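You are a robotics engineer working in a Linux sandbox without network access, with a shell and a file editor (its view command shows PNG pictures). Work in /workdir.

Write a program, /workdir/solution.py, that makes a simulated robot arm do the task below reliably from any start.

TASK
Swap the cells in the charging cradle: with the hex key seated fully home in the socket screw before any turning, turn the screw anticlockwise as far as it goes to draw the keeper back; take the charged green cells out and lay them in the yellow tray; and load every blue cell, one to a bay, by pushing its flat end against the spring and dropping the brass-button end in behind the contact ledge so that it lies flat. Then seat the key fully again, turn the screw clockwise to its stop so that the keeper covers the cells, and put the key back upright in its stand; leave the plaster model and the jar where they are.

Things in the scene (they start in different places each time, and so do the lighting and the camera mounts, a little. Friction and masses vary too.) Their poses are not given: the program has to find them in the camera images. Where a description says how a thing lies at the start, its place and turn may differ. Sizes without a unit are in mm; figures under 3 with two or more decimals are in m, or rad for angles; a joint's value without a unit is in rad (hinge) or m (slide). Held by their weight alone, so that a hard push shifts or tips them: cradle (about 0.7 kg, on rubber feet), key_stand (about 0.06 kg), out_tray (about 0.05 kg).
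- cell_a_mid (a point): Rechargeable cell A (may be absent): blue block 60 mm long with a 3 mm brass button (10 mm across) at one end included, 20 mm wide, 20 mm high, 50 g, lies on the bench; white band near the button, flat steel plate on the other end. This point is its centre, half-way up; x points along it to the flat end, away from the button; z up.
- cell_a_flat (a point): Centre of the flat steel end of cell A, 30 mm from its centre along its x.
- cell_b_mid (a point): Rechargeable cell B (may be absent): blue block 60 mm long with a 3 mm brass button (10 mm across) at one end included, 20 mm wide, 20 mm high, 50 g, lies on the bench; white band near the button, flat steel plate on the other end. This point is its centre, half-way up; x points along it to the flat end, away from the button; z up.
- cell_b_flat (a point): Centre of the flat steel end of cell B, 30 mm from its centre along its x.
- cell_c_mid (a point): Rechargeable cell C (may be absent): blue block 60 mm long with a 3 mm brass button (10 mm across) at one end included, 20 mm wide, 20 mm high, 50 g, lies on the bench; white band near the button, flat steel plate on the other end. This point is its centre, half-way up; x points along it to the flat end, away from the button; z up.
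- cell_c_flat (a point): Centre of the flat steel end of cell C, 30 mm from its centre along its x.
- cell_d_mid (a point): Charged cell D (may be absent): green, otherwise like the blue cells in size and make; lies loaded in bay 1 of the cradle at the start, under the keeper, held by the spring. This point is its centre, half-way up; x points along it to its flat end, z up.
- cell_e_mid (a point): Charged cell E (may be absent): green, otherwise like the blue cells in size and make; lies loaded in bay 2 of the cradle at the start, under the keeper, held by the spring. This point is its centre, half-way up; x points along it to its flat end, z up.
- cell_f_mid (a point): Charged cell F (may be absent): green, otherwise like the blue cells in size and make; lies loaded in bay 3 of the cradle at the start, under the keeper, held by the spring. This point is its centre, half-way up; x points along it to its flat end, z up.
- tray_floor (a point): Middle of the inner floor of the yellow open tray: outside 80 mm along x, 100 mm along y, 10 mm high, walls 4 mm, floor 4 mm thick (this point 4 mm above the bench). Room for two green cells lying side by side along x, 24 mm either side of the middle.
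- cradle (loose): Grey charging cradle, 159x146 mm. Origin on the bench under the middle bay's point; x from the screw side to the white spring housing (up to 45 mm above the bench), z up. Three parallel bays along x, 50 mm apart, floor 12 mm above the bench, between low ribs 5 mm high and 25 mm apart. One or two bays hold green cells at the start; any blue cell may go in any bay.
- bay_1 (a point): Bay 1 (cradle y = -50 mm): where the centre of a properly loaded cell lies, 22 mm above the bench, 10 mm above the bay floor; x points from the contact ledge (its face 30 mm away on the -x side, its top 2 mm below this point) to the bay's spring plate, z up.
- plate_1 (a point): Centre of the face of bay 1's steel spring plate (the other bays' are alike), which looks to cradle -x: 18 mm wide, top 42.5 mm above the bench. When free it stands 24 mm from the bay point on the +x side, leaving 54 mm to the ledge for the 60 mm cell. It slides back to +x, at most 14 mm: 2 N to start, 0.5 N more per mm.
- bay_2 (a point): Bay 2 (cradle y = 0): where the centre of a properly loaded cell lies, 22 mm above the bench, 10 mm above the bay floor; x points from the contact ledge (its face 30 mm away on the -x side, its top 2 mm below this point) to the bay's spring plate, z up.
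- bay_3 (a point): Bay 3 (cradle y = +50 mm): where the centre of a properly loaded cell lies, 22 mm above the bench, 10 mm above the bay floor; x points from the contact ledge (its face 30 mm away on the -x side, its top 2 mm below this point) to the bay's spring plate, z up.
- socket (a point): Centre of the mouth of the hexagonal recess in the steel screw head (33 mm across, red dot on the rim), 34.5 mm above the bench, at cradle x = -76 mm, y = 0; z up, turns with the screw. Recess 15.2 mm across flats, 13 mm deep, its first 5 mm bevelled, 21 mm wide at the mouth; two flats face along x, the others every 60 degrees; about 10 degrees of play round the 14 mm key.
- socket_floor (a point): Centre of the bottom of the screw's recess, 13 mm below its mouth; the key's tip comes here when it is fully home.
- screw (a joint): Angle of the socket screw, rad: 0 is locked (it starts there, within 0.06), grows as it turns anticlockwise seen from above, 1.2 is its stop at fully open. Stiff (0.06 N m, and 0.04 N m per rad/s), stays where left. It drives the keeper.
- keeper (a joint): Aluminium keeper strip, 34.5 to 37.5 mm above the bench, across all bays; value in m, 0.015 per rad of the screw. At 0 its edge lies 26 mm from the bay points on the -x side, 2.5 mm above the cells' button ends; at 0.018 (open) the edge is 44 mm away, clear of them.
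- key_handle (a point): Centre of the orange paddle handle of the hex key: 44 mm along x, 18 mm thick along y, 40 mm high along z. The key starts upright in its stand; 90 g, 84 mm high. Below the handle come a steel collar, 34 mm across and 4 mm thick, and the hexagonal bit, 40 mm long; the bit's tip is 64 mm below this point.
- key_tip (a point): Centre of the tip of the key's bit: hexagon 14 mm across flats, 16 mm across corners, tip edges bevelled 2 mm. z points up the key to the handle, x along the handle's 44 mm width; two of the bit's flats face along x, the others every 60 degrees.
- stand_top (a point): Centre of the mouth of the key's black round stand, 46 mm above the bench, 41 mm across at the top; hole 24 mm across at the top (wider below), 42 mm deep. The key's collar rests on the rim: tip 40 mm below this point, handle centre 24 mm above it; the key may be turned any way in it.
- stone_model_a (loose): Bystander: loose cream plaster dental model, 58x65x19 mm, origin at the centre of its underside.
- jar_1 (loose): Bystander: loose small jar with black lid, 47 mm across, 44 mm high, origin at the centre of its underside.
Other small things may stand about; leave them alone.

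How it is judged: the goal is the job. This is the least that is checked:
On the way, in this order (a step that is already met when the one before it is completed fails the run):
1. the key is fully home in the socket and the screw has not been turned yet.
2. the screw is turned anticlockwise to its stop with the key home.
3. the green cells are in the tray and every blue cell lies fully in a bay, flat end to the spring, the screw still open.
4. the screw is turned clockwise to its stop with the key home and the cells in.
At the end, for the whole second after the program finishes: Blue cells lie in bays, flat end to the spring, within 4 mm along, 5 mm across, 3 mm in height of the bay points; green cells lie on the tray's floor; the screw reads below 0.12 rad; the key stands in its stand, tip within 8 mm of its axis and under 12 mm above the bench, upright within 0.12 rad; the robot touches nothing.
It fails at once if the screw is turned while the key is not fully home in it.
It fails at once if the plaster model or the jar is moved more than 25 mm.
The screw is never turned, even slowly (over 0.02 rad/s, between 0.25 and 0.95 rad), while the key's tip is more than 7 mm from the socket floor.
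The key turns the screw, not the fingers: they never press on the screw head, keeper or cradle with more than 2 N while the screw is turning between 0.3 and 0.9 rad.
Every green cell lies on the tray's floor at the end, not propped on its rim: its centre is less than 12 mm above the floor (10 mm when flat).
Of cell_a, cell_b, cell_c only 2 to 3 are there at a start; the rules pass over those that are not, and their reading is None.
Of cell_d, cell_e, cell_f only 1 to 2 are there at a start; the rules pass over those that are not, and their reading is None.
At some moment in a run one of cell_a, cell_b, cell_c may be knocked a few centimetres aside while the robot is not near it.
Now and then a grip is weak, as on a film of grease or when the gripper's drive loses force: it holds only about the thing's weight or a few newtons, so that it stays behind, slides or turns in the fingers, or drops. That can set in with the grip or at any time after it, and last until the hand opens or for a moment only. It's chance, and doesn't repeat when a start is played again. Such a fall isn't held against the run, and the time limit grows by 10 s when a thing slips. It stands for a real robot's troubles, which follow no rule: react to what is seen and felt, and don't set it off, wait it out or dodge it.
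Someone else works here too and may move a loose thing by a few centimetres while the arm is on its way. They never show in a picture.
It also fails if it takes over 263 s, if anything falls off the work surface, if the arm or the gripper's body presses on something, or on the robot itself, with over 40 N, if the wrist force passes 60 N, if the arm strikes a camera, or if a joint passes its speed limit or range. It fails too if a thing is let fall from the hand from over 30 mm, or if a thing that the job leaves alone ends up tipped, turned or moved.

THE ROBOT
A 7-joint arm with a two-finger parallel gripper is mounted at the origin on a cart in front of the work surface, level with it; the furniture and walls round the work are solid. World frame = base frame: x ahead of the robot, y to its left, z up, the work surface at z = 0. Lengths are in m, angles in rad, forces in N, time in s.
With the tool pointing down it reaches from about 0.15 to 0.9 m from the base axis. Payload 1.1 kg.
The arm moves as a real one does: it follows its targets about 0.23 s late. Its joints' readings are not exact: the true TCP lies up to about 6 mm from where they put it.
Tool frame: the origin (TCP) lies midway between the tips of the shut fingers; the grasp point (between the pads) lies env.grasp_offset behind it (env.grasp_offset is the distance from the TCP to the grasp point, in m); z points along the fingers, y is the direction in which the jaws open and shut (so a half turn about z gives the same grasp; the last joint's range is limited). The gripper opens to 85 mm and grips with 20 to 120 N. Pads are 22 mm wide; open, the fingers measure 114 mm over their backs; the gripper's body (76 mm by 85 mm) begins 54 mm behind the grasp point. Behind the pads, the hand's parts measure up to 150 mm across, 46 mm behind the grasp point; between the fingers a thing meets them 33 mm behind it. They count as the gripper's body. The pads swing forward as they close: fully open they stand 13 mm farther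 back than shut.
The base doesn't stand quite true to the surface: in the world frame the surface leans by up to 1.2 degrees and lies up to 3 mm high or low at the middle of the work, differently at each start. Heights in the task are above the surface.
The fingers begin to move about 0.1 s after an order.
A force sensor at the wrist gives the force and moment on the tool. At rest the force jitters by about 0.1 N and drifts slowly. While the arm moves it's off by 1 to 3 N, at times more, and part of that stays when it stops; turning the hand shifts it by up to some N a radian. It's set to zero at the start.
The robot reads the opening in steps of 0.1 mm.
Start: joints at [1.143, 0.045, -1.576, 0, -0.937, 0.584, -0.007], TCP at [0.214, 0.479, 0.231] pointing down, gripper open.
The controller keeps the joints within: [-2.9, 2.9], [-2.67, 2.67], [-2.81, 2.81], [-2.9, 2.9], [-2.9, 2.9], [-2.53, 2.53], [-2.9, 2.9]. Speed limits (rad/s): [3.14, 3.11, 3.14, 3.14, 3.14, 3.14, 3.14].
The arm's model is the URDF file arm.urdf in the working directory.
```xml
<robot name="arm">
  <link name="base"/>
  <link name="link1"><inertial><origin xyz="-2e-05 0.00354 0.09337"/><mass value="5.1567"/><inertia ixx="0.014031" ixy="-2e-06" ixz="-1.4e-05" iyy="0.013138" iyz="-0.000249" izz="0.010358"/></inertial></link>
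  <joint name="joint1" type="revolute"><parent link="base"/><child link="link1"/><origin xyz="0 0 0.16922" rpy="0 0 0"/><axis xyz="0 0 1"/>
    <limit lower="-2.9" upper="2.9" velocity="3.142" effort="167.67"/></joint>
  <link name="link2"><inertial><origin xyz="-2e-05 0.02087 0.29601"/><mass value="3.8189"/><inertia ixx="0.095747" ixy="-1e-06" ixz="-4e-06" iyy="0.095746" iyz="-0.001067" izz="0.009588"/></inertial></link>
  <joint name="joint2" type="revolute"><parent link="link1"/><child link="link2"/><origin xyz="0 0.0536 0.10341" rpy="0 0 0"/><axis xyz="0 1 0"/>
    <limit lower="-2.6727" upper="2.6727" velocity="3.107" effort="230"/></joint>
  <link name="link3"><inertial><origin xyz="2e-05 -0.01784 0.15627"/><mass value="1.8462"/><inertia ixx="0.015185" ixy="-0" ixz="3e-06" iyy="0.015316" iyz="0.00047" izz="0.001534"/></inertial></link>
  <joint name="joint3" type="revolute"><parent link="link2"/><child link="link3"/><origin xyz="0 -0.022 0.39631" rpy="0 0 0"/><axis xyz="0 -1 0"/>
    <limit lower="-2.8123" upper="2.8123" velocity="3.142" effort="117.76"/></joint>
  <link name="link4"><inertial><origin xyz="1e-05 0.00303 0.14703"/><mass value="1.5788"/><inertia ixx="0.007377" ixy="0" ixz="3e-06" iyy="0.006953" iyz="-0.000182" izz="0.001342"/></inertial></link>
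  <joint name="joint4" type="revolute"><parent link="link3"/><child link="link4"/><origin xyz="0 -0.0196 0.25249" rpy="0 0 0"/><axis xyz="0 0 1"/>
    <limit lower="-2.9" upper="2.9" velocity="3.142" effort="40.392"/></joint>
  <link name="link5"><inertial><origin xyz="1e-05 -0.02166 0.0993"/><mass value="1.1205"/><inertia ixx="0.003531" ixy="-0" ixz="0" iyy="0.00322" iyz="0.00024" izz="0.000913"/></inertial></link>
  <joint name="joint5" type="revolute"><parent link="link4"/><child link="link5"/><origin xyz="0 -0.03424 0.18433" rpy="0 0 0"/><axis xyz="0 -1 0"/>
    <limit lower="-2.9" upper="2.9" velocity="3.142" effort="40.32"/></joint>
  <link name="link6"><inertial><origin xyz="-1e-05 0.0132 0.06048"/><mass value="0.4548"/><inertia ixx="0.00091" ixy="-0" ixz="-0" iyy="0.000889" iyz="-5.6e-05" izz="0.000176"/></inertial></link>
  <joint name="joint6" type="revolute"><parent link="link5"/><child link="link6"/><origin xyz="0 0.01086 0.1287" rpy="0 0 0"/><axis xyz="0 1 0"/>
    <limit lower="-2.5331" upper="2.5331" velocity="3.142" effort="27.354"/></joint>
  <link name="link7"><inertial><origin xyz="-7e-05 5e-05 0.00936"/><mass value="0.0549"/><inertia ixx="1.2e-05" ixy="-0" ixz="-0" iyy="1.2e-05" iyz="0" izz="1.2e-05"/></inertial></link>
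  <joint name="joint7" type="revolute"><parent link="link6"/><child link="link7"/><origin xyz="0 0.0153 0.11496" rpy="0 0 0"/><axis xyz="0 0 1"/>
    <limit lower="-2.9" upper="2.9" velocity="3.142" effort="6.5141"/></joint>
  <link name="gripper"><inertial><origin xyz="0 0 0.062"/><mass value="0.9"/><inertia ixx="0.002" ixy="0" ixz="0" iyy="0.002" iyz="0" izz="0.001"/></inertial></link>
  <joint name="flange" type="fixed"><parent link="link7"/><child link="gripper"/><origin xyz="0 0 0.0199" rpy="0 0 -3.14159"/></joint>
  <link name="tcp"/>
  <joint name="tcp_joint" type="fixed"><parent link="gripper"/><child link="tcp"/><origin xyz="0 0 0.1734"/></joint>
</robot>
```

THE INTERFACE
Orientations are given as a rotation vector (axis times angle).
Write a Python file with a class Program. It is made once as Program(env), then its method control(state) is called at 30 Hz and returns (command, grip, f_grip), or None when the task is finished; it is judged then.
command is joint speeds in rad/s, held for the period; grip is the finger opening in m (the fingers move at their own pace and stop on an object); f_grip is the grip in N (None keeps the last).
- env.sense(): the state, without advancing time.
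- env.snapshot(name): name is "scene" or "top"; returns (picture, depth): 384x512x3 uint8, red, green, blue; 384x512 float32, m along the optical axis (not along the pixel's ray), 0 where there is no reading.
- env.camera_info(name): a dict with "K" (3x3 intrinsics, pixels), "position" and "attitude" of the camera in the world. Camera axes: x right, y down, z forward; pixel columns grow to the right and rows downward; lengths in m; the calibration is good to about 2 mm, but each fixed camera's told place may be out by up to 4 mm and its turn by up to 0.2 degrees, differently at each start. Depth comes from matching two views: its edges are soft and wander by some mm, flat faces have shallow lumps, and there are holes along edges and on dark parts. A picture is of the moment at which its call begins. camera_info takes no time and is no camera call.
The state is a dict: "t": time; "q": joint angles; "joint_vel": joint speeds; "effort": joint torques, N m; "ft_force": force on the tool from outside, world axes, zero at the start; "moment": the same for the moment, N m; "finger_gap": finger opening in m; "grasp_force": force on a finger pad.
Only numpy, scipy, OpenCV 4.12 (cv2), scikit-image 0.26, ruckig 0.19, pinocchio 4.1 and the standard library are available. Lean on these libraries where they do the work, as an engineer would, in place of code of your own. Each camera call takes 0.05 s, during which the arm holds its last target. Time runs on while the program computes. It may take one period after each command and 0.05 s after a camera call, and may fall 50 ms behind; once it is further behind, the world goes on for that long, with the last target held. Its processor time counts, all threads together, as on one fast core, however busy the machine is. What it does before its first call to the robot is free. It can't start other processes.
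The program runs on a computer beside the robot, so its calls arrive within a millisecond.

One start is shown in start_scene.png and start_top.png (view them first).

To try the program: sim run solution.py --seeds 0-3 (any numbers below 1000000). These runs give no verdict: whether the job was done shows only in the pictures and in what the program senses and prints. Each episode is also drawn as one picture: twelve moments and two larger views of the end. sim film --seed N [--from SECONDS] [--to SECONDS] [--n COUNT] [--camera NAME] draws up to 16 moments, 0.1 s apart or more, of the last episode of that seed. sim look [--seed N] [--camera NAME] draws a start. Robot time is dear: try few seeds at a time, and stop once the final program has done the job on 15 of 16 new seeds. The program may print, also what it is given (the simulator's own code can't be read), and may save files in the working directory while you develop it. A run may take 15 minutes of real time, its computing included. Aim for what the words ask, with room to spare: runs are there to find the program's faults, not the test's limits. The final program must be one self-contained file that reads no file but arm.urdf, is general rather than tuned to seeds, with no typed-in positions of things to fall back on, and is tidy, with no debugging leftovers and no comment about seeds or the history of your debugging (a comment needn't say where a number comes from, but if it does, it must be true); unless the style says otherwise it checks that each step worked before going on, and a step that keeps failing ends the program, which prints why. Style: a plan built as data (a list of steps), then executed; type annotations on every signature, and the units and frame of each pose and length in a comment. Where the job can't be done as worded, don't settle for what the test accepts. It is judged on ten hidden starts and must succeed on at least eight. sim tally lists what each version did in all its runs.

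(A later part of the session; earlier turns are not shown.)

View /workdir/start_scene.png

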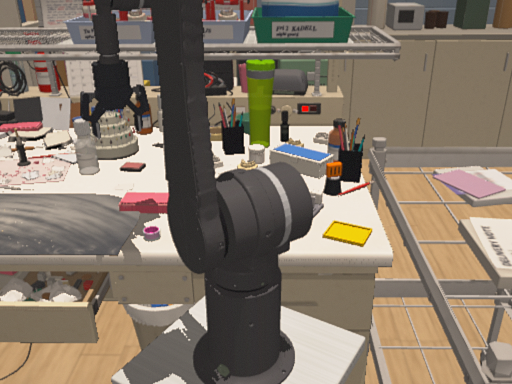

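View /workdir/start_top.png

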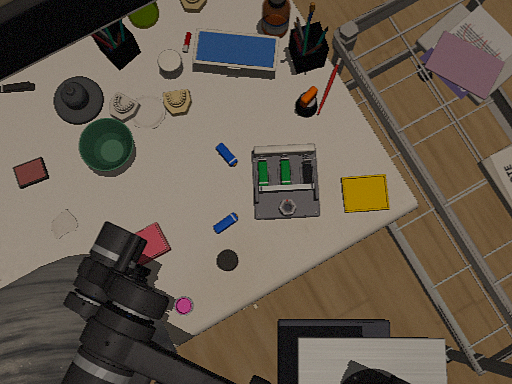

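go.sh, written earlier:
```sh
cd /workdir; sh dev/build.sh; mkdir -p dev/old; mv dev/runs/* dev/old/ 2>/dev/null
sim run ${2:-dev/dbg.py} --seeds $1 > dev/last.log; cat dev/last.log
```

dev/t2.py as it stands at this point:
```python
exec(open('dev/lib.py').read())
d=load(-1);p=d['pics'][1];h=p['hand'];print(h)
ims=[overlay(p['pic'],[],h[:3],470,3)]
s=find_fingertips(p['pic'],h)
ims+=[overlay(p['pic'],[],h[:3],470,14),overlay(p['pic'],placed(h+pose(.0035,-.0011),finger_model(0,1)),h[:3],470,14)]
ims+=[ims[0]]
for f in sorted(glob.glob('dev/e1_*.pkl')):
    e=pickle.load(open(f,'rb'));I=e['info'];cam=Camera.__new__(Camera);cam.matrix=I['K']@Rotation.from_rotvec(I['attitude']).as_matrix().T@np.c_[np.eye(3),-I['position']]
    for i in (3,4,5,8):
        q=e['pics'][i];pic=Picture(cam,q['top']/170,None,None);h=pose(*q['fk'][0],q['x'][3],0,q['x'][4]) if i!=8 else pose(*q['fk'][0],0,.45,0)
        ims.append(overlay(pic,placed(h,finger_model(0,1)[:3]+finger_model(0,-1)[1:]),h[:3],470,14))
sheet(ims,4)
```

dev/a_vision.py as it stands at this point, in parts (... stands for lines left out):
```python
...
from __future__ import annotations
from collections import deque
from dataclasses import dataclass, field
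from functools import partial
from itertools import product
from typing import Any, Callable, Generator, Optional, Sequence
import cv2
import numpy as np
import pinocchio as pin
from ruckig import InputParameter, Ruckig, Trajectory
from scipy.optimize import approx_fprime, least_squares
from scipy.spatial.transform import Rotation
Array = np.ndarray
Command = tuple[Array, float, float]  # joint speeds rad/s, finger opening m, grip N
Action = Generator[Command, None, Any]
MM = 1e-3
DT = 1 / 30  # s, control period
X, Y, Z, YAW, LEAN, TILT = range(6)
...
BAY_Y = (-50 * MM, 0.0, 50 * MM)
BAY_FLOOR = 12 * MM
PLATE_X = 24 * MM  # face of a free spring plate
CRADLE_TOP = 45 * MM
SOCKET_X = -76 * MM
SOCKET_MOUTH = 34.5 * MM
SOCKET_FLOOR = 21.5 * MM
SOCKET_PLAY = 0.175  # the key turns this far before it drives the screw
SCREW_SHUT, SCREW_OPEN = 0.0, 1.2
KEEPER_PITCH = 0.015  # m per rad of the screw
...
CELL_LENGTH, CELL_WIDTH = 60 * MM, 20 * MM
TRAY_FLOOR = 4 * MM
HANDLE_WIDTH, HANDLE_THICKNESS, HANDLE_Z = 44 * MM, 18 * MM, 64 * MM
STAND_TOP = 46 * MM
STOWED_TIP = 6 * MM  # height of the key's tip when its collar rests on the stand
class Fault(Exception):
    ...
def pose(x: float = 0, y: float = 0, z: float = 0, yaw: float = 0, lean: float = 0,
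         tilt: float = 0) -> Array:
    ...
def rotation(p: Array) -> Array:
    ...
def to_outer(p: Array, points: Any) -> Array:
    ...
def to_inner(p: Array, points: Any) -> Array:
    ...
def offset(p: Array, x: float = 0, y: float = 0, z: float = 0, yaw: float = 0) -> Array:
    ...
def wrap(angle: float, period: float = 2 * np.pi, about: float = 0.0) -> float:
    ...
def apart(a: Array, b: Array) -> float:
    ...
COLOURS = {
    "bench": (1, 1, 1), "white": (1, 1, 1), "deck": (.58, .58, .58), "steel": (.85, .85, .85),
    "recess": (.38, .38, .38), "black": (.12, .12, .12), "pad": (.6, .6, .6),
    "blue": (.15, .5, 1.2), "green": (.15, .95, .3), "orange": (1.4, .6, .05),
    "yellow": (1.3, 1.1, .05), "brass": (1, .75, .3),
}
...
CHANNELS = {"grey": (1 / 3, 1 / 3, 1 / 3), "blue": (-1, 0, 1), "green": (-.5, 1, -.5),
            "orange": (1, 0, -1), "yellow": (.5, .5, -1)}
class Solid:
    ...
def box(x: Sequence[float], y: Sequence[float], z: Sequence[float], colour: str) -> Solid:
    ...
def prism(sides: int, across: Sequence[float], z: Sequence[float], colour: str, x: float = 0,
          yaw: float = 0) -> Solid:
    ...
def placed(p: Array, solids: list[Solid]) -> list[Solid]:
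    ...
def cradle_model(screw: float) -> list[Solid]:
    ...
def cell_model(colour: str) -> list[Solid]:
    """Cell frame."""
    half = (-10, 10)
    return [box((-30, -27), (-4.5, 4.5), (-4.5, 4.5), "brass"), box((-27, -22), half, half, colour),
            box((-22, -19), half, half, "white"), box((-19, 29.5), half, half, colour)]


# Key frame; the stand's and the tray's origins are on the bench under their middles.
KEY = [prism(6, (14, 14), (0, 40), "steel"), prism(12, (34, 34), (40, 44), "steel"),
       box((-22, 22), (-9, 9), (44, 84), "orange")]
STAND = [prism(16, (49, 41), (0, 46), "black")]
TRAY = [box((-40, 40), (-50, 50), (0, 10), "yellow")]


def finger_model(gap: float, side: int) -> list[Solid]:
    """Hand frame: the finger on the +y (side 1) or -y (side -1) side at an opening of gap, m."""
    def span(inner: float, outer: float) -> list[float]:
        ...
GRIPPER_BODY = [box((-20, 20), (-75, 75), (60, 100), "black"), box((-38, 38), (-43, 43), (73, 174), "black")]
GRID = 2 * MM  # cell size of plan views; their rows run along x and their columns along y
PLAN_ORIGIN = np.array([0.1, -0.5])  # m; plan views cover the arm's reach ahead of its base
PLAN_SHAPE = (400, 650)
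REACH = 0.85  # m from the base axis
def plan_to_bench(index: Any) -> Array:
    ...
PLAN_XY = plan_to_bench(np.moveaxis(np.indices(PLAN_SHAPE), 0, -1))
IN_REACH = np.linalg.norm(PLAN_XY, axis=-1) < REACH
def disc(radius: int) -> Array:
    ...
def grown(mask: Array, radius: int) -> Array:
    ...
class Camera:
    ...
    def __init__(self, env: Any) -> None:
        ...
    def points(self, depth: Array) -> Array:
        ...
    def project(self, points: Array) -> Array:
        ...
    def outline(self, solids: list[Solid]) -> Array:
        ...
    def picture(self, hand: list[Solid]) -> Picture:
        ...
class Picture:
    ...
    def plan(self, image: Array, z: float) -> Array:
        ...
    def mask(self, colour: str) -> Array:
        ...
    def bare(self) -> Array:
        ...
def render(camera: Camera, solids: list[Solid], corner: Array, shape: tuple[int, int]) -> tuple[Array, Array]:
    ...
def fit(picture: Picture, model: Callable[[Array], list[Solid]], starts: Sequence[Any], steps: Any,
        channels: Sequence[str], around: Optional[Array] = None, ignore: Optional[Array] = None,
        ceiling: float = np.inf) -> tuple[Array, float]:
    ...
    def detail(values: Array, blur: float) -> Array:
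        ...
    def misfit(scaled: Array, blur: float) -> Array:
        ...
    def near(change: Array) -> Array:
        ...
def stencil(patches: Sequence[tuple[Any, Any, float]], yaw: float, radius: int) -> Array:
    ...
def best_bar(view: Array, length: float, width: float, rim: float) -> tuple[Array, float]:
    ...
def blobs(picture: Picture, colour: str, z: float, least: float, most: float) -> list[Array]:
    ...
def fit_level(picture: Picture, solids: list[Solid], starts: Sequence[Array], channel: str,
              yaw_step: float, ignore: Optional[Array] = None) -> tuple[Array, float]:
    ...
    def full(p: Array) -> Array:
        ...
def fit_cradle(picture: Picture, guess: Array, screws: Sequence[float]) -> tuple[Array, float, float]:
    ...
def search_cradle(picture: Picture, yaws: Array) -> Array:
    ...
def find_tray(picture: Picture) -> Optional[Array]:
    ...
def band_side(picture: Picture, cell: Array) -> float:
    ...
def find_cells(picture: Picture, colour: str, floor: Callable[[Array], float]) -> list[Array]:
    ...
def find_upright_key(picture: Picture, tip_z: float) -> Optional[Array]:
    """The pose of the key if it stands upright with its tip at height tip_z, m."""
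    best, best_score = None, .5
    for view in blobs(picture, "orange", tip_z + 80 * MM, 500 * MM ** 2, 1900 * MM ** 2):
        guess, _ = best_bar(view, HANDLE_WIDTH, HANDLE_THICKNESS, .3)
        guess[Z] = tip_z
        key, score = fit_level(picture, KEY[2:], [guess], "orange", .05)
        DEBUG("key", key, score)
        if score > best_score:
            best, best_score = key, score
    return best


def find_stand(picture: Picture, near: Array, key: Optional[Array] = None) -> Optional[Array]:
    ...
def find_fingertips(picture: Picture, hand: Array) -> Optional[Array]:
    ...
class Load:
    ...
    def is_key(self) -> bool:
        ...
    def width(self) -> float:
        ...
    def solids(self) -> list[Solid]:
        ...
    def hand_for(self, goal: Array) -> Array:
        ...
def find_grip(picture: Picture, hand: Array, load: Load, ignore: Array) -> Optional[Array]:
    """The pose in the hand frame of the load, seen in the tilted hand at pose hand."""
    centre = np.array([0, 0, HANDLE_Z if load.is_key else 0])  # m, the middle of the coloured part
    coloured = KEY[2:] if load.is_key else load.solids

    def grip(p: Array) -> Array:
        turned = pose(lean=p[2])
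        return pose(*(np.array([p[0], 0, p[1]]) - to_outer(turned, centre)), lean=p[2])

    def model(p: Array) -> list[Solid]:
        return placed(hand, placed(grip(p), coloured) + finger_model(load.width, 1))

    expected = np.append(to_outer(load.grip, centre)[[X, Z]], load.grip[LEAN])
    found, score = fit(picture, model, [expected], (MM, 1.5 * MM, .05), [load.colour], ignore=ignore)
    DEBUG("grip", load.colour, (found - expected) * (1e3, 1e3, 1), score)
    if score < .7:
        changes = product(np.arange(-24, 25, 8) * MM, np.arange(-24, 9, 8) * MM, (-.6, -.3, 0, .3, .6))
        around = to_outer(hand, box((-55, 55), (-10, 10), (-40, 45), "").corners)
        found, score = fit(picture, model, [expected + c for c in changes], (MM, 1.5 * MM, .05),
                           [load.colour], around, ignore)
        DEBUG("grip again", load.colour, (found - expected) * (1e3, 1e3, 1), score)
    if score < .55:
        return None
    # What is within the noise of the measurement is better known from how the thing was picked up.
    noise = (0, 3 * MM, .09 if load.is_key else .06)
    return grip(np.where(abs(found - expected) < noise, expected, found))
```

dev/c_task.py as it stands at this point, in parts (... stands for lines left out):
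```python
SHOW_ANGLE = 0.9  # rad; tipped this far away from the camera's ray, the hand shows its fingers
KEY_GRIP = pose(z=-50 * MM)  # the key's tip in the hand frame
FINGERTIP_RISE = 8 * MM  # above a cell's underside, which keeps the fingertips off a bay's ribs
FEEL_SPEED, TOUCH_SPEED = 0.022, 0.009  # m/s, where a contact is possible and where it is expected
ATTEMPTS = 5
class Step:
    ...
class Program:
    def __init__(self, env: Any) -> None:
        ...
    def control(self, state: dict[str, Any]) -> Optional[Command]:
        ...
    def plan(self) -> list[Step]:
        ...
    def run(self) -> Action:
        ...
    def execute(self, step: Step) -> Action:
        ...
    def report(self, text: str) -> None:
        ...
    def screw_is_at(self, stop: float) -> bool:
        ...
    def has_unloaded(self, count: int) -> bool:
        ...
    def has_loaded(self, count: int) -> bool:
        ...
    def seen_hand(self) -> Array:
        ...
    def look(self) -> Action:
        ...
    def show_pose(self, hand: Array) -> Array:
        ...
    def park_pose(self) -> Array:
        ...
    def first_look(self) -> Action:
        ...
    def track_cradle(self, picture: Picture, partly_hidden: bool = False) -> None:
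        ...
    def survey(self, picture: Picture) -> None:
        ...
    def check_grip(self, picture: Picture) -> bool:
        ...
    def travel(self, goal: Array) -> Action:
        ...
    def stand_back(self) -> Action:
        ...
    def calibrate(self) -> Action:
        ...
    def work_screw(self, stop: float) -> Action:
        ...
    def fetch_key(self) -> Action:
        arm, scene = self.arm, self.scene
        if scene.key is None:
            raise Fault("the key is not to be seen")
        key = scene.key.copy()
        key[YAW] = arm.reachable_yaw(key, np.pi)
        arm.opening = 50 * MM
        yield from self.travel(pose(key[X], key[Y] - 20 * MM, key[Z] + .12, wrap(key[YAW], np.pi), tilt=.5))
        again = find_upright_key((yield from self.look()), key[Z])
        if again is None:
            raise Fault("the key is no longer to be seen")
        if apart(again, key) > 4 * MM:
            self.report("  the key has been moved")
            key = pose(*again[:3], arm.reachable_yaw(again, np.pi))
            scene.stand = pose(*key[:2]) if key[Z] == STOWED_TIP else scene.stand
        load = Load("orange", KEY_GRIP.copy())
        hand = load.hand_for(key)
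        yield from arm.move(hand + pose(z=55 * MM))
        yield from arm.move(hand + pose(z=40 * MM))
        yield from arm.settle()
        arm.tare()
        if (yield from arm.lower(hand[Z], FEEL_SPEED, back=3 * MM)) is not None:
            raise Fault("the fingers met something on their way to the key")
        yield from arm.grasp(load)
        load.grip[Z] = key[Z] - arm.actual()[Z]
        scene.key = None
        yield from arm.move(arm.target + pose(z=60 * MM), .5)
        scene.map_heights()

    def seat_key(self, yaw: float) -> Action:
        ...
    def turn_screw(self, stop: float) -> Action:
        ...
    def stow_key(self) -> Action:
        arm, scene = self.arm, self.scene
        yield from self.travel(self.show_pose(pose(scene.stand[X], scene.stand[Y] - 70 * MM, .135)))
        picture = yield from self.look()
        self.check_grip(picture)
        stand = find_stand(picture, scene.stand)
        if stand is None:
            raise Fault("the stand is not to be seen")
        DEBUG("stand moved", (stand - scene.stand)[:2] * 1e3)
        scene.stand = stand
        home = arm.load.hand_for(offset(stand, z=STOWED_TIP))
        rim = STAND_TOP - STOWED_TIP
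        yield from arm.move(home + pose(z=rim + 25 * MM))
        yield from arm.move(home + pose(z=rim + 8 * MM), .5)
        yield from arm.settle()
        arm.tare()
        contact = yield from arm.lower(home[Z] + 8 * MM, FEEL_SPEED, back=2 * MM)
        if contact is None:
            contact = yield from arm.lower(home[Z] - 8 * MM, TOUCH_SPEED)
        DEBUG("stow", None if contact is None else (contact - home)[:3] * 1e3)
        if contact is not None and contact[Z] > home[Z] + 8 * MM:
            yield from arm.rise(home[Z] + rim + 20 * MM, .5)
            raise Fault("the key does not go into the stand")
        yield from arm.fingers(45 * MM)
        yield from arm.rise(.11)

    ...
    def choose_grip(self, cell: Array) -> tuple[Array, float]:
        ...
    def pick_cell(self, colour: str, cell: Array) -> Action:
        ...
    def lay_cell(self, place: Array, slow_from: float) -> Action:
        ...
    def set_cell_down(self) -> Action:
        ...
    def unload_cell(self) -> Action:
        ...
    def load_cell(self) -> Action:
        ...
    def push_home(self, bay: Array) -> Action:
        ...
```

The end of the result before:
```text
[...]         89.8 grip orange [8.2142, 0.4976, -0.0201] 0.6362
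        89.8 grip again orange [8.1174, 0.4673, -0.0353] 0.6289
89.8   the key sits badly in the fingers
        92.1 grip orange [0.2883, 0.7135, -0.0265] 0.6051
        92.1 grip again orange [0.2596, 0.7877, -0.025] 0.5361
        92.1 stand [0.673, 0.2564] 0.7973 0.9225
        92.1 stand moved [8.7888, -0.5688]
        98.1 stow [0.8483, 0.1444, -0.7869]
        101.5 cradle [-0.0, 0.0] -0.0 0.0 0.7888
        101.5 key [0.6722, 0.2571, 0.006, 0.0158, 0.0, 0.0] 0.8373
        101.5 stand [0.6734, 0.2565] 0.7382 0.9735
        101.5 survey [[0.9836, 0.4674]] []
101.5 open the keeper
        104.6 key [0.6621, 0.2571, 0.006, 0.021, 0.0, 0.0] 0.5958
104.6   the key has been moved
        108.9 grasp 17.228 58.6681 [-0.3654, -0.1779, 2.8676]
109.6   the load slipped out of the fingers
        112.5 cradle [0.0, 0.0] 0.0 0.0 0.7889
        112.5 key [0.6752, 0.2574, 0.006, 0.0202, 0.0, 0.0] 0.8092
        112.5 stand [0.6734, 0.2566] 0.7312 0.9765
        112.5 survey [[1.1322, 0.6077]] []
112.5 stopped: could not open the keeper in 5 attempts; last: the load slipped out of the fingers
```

```bash
cd /workdir; cat > dev/pv.py <<'E'
exec(open('dev/lib.py').read())
d=load(sys.argv[1] if len(sys.argv[1])>3 else int(sys.argv[1]));t0,t1=float(sys.argv[2]),float(sys.argv[3]); f=float(sys.argv[4]) if len(sys.argv)>4 else 4
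ims=[]
for p in d['pics']:
    if t0<=p['t']<=t1:
        h=p['hand'];S=[]
        if p['load']: L=Load(*p['load']);S=placed(h,placed(L.grip,L.solids)+finger_model(p['gap'],1))
        ims.append(overlay(p['pic'],S,h[:3] if h[TILT] else p['cradle'][:3] if p['cradle'] is not None else (.5,.2,0),620,f if h[TILT] else 2.6,'%.1f'%p['t']))
sheet(ims,3)
E
python dev/pv.py -1 9 48 7
```

View /workdir/pics/a.png

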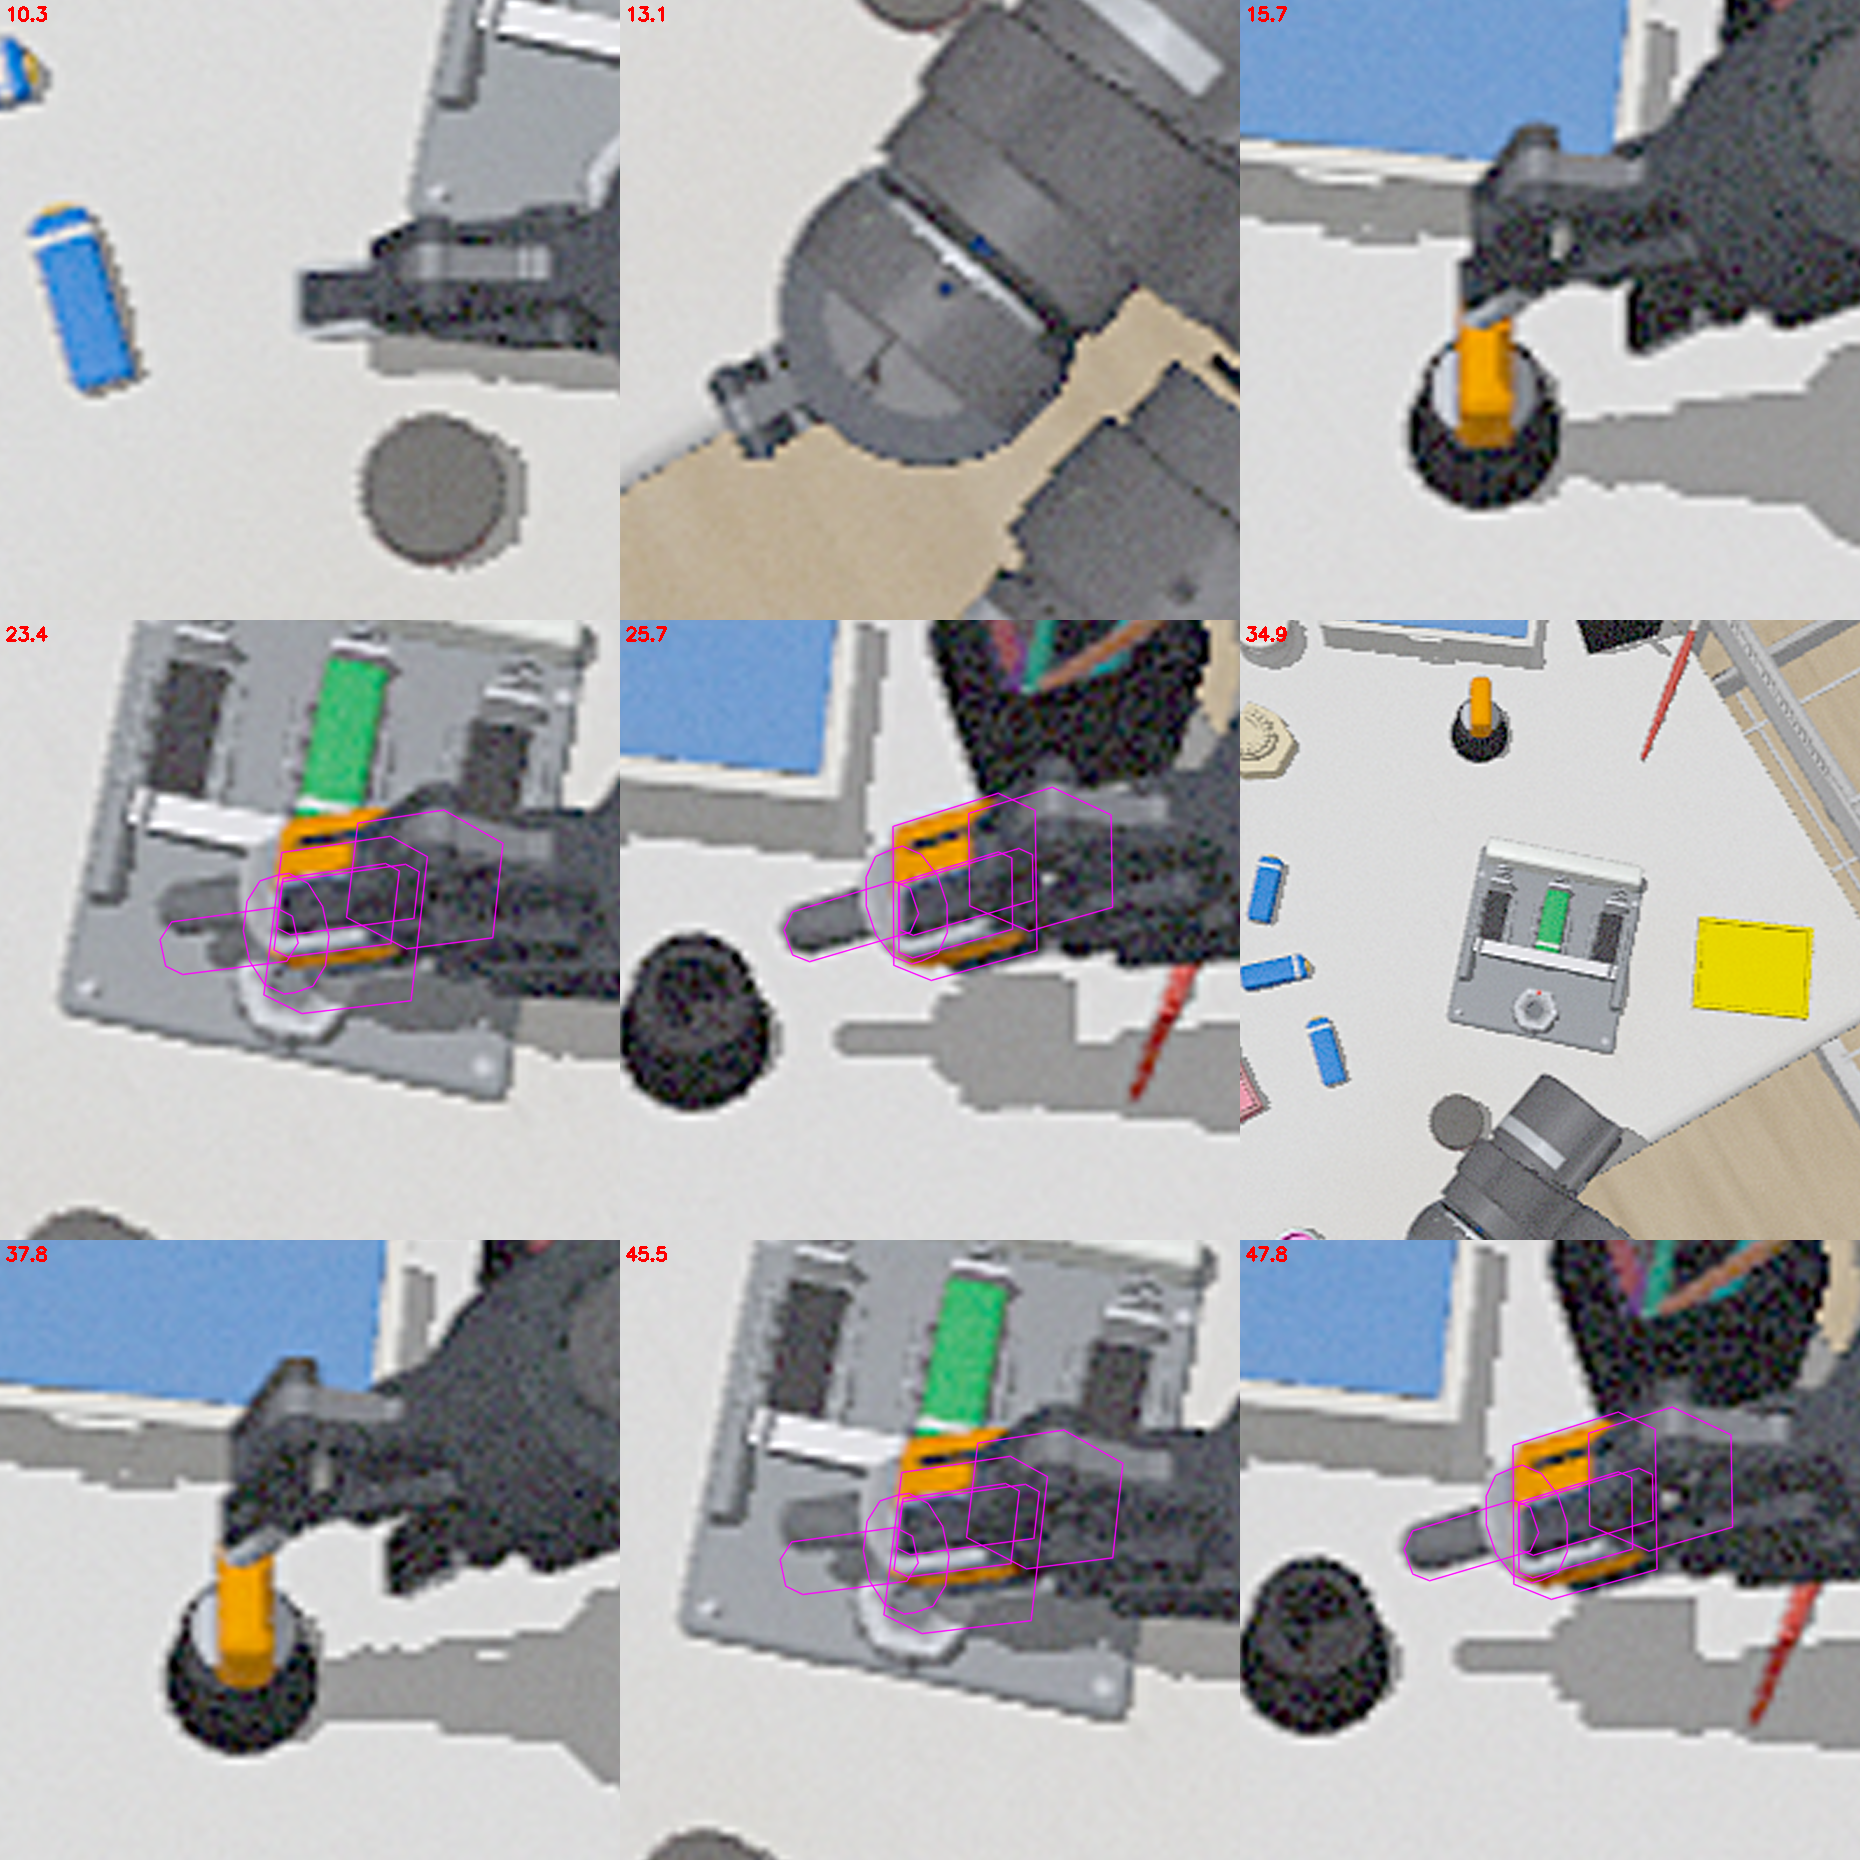

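```bash
cd /workdir; python - <<'E'
s=open('dev/a_vision.py').read()
s=s.replace('''STAND = [prism''','''HANDLE_STRIPES = [box((x - 1.7, x + 1.7), (9, 9.2), (52, 78), "black") for x in (-15, 15)]  # on its +y face
STAND = [prism''')
s=s.replace("coloured = KEY[2:] if load.is_key","coloured = KEY[2:] + HANDLE_STRIPES if load.is_key")
s=s.replace('[guess], "orange", .05)','[guess], "orange", .05, picture.hidden)')
open('dev/a_vision.py','w').write(s)
s=open('dev/c_task.py').read()
s=s.replace("pose(key[X], key[Y] - 20 * MM, key[Z] + .12, wrap(key[YAW], np.pi), tilt=.5)","pose(key[X] - 10 * MM, key[Y] - 80 * MM, key[Z] + .115, key[YAW], tilt=.25)")
s=s.replace("pose(scene.stand[X], scene.stand[Y] - 70 * MM, .135)","pose(scene.stand[X] - 40 * MM, scene.stand[Y] - 85 * MM, .125)")
open('dev/c_task.py','w').write(s)
E
cat > dev/t4.py <<'E'
exec(open('dev/lib.py').read())
d=load(-1)
for p in d['pics']:
    if p['load']: find_grip(p['pic'],p['hand'],Load('orange',pose(.01,0,-.05)),p['hidden']&False)
E
python dev/t4.py; sh dev/go.sh 0; grep -v -E '\.[0-9] (blue|green) \[' dev/runs/*.txt
```

```text
     grip orange [-0.8729 -0.3869  0.0155] 0.78
     grip orange [-1.1388  0.1408  0.0308] 0.7766
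     grip orange [-0.7621 -0.3682  0.0156] 0.7835
     grip orange [-1.0873  0.3164  0.0189] 0.7702
     grip orange [-1.03   -0.2976  0.0069] 0.788
     grip orange [-1.2267  0.2705  0.036 ] 0.7507
     grip orange [-2.0656 -0.3258 -0.0198] 0.788
     grip orange [-2.2529  0.6267  0.0061] 0.7347
seed 0: ran (183.72 s, 7.24 s of it while the program computed)
  peaks (forces smoothed over 0.04 s; joint_speed as a share of its limit): {'wrist_N': 19.4, 'joint_speed': 0.46}; upsets: ['cell_a knocked at 46.3 s']
  printed:
    dev/runs/1799223259376
       1.5 s  match the arm to the camera
      13.1 s  open the keeper
      38.8 s    the screw's stop was not felt where it should be
      50.5 s  open the keeper
      75.2 s    the screw's stop was not felt where it should be
      87.6 s  open the keeper
     111.9 s    the screw's stop was not felt where it should be
     123.7 s  open the keeper
     133.7 s    the key sits badly in the fingers
     145.4 s  open the keeper
     169.7 s    the screw's stop was not felt where it should be
     181.6 s  stopped: could not open the keeper in 5 attempts; last: the screw's stop was not felt where it should be
seed 0 drawn, picture: /workdir/pics/film_13_0.png
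1 run
        1.5 cradle [-0.0001, 0.0001] -0.0 0.0 0.7898
        1.5 key [0.6712, 0.2571, 0.006, 0.0136, 0.0, 0.0] 0.8426
        1.5 stand [0.6733, 0.2561] 0.7417 0.9794
        1.5 survey [[1.2511, 0.4628]] []
1.5 match the arm to the camera
        10.2 tips [0.0017, -0.0015] 0.926
        10.2 tips [0.0017, -0.0015] 0.933
        10.2 shift [0.384, 0.314, 0.0, 0.0, 0.0, 0.0] [1.6947, -1.4937, 7.9069]
        13.1 cradle [0.0, 0.0] 0.0 0.0 0.7883
        13.1 key [0.6709, 0.2571, 0.006, -0.0042, 0.0, 0.0] 0.8276
        13.1 stand [0.6732, 0.256] 0.7432 0.9772
        13.1 survey [[1.1454, 0.5067]] []
13.1 open the keeper
        15.6 key [0.6712, 0.2575, 0.006, 0.0076, 0.0, 0.0] 0.8163
        19.7 grasp 17.228 58.9087 [-0.7574, -0.2931, 3.9921]
        22.9 grip orange [0.2014, 0.4, 0.004] 0.6754
        22.9 grip again orange [0.1561, 0.3611, -0.003] 0.659
        22.9 cradle [-0.1883, -0.1434] -0.001 0.0357 0.7987
        27.4 peck [0.0536, 0.0899, 10.122] [-2.5898, 0.7187, 3.9074]
        28.8 peck [-0.656, 0.4358, 8.8528] [-2.1963, 0.5796, 3.6776]
        30.2 peck [-0.8636, 0.995, 8.7716] [-1.7299, -0.6255, 3.8628]
        32.0 peck [-2.3401, 0.3504, 2.0992] [-0.4859, -0.4141, 5.0373]
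        37.0 stop -0.2255 [-0.1377, -3.6979, 2.1246]
38.8   the screw's stop was not felt where it should be
        41.2 grip orange [-0.3391, 1.2873, -0.0163] 0.6346
        41.2 grip again orange [-0.3058, 1.4047, -0.013] 0.6124
        41.2 stand [0.6729, 0.2561] 0.7922 0.9284
        41.2 stand moved [-0.3157, 0.0834]
        47.1 stow [0.5893, 0.0961, 0.208]
        50.5 cradle [-3.1851, -1.7278] 0.018 1.1273 0.7669
        50.5 key [0.6735, 0.2565, 0.006, 0.0048, 0.0, 0.0] 0.8588
        50.5 stand [0.6734, 0.2559] 0.7494 0.9849
        50.5 survey [[0.6548, 0.228]] []
50.5 open the keeper
        53.8 key [0.6731, 0.2566, 0.006, 0.0181, 0.0, 0.0] 0.8506
        57.9 grasp 17.228 58.9705 [-0.7954, -0.5988, 4.1919]
        61.2 grip orange [-0.0781, 0.5299, -0.0149] 0.6439
        61.2 grip again orange [-0.0171, 0.462, -0.0061] 0.6248
        61.2 cradle [-0.0257, -0.0681] -0.0002 1.1474 0.7917
        65.6 peck [0.0476, 0.032, 10.0068] [-2.1281, 0.1978, 4.1547]
        67.1 peck [-0.8757, 0.1438, 8.2046] [-2.2355, 0.244, 4.0187]
        68.4 peck [-1.3394, 0.478, 7.6465] [-1.3948, -0.4525, 3.9804]
        70.2 peck [-2.3085, 0.0789, 2.0765] [-1.2277, -0.7188, 8.3305]
        73.4 stop -0.2223 [-2.2421, -1.4286, 2.0604]
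75.2   the screw's stop was not felt where it should be
        77.6 grip orange [-1.1681, 1.2936, -0.0159] 0.6234
        77.6 grip again orange [-0.9757, 0.8898, 0.0028] 0.612
        77.6 stand [0.6725, 0.2561] 0.7922 0.9185
        77.6 stand moved [-0.8338, 0.2238]
        83.6 stow [0.6051, 0.0971, 0.0409]
        87.6 cradle [-6.302, 0.6683] -0.0119 1.0379 0.7695
        87.6 key [0.6729, 0.2566, 0.006, 0.0116, 0.0, 0.0] 0.8555
        87.6 stand [0.6733, 0.256] 0.7502 0.9813
        87.6 survey [[0.4581, 0.5324]] []
87.6 open the keeper
        90.3 key [0.6729, 0.2566, 0.006, 0.0121, 0.0, 0.0] 0.8539
        94.4 grasp 17.228 58.8483 [-0.7713, -0.4318, 4.0236]
        97.6 grip orange [-0.0011, 0.7398, -0.0003] 0.6501
        97.6 grip again orange [0.0044, 0.7108, 0.0002] 0.6313
        97.6 cradle [-0.2085, -0.0809] 0.0003 1.0361 0.8021
        101.9 peck [0.0557, 0.0786, 10.9675] [-2.4295, 0.5994, 4.0189]
        103.3 peck [-0.6886, 0.4096, 9.7408] [-2.3381, 0.5585, 4.7771]
        104.7 peck [-0.6593, 1.1351, 9.8468] [-2.0167, 0.4415, 6.0156]
        106.6 peck [-2.372, 0.8496, 2.1434] [-0.4432, -0.1996, 4.6426]
        110.0 stop -0.2243 [-2.8777, -1.5296, 2.0646]
111.9   the screw's stop was not felt where it should be
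        114.3 grip orange [-0.38, 1.1311, 0.0071] 0.6207
        114.3 grip again orange [-0.5071, 1.2988, -0.0173] 0.6153
        114.3 stand [0.6726, 0.2562] 0.7941 0.9176
        114.3 stand moved [-0.6199, 0.2306]
        120.2 stow [0.5996, 0.1038, 0.0293]
        123.7 cradle [-8.2627, -1.175] 0.0089 1.4847 0.6667
        123.7 key [0.6729, 0.2566, 0.006, 0.0134, 0.0, 0.0] 0.8543
        123.7 stand [0.6732, 0.256] 0.7529 0.9801
        123.7 survey [[-6.7941, 0.5842]] []
123.7 open the keeper
        126.3 key [0.6729, 0.2567, 0.006, 0.0074, 0.0, 0.0] 0.8632
        130.4 grasp 17.228 58.9097 [-0.7729, -0.4559, 4.0512]
        133.7 grip orange [3.2029, 0.4148, 0.0335] 0.5463
        133.7 grip again orange [3.183, 0.8412, 0.03] 0.535
133.7   the key sits badly in the fingers
        136.0 grip orange [-0.4538, 1.095, -0.015] 0.6269
        136.0 grip again orange [-0.324, 1.2021, -0.0006] 0.6069
        136.0 stand [0.6724, 0.2561] 0.7924 0.9179
        136.0 stand moved [-0.768, 0.1181]
        142.0 stow [0.6085, 0.0941, 0.0413]
        145.4 cradle [-7.6967, 0.0174] -0.003 1.0342 0.7695
        145.4 key [0.6735, 0.2569, 0.006, 0.0247, 0.0, 0.0] 0.8557
        145.4 stand [0.6733, 0.256] 0.7513 0.9789
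        145.4 survey [[0.7045, 0.6088]] []
145.4 open the keeper
        148.2 key [0.6731, 0.2566, 0.006, 0.015, 0.0, 0.0] 0.8544
        152.3 grasp 17.228 58.7974 [-0.6946, -0.2241, 3.3833]
        155.5 grip orange [-0.4974, 0.6011, 0.0042] 0.6298
        155.5 grip again orange [-0.5499, 0.4461, -0.0063] 0.6128
        155.5 cradle [-0.0587, -0.0248] -0.0003 1.0372 0.7976
        159.8 peck [0.1018, 0.0848, 10.9331] [-2.1755, 0.5608, 4.05]
        161.1 peck [-0.6459, 0.4036, 10.0084] [-1.3386, 0.3588, 3.8987]
        162.5 peck [-0.6008, 1.2072, 9.7352] [-2.0203, -0.076, 5.0071]
        164.5 peck [-2.342, 0.6607, 2.1685] [-0.8508, -0.5896, 6.177]
        167.9 stop -0.2233 [-2.7083, -1.5758, 2.1245]
169.7   the screw's stop was not felt where it should be
        172.2 grip orange [-0.6138, 1.374, -0.0176] 0.6351
        172.2 grip again orange [-0.5822, 1.3156, -0.016] 0.6223
        172.2 stand [0.6725, 0.2563] 0.7924 0.9206
        172.2 stand moved [-0.8065, 0.2557]
        178.1 stow [0.6047, 0.0969, 0.0316]
        181.6 cradle [-12.8127, -1.8881] 0.0228 0.079 0.3731
        181.6 cradle again [-21.0425, -2.0039] 0.0191 1.0428 0.7613
        181.6 key [0.6729, 0.2567, 0.006, 0.0081, 0.0, 0.0] 0.8444
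        181.6 stand [0.6733, 0.2561] 0.7458 0.977
        181.6 survey [[0.6047, 0.4713]] []
181.6 stopped: could not open the keeper in 5 attempts; last: the screw's stop was not felt where it should be
```

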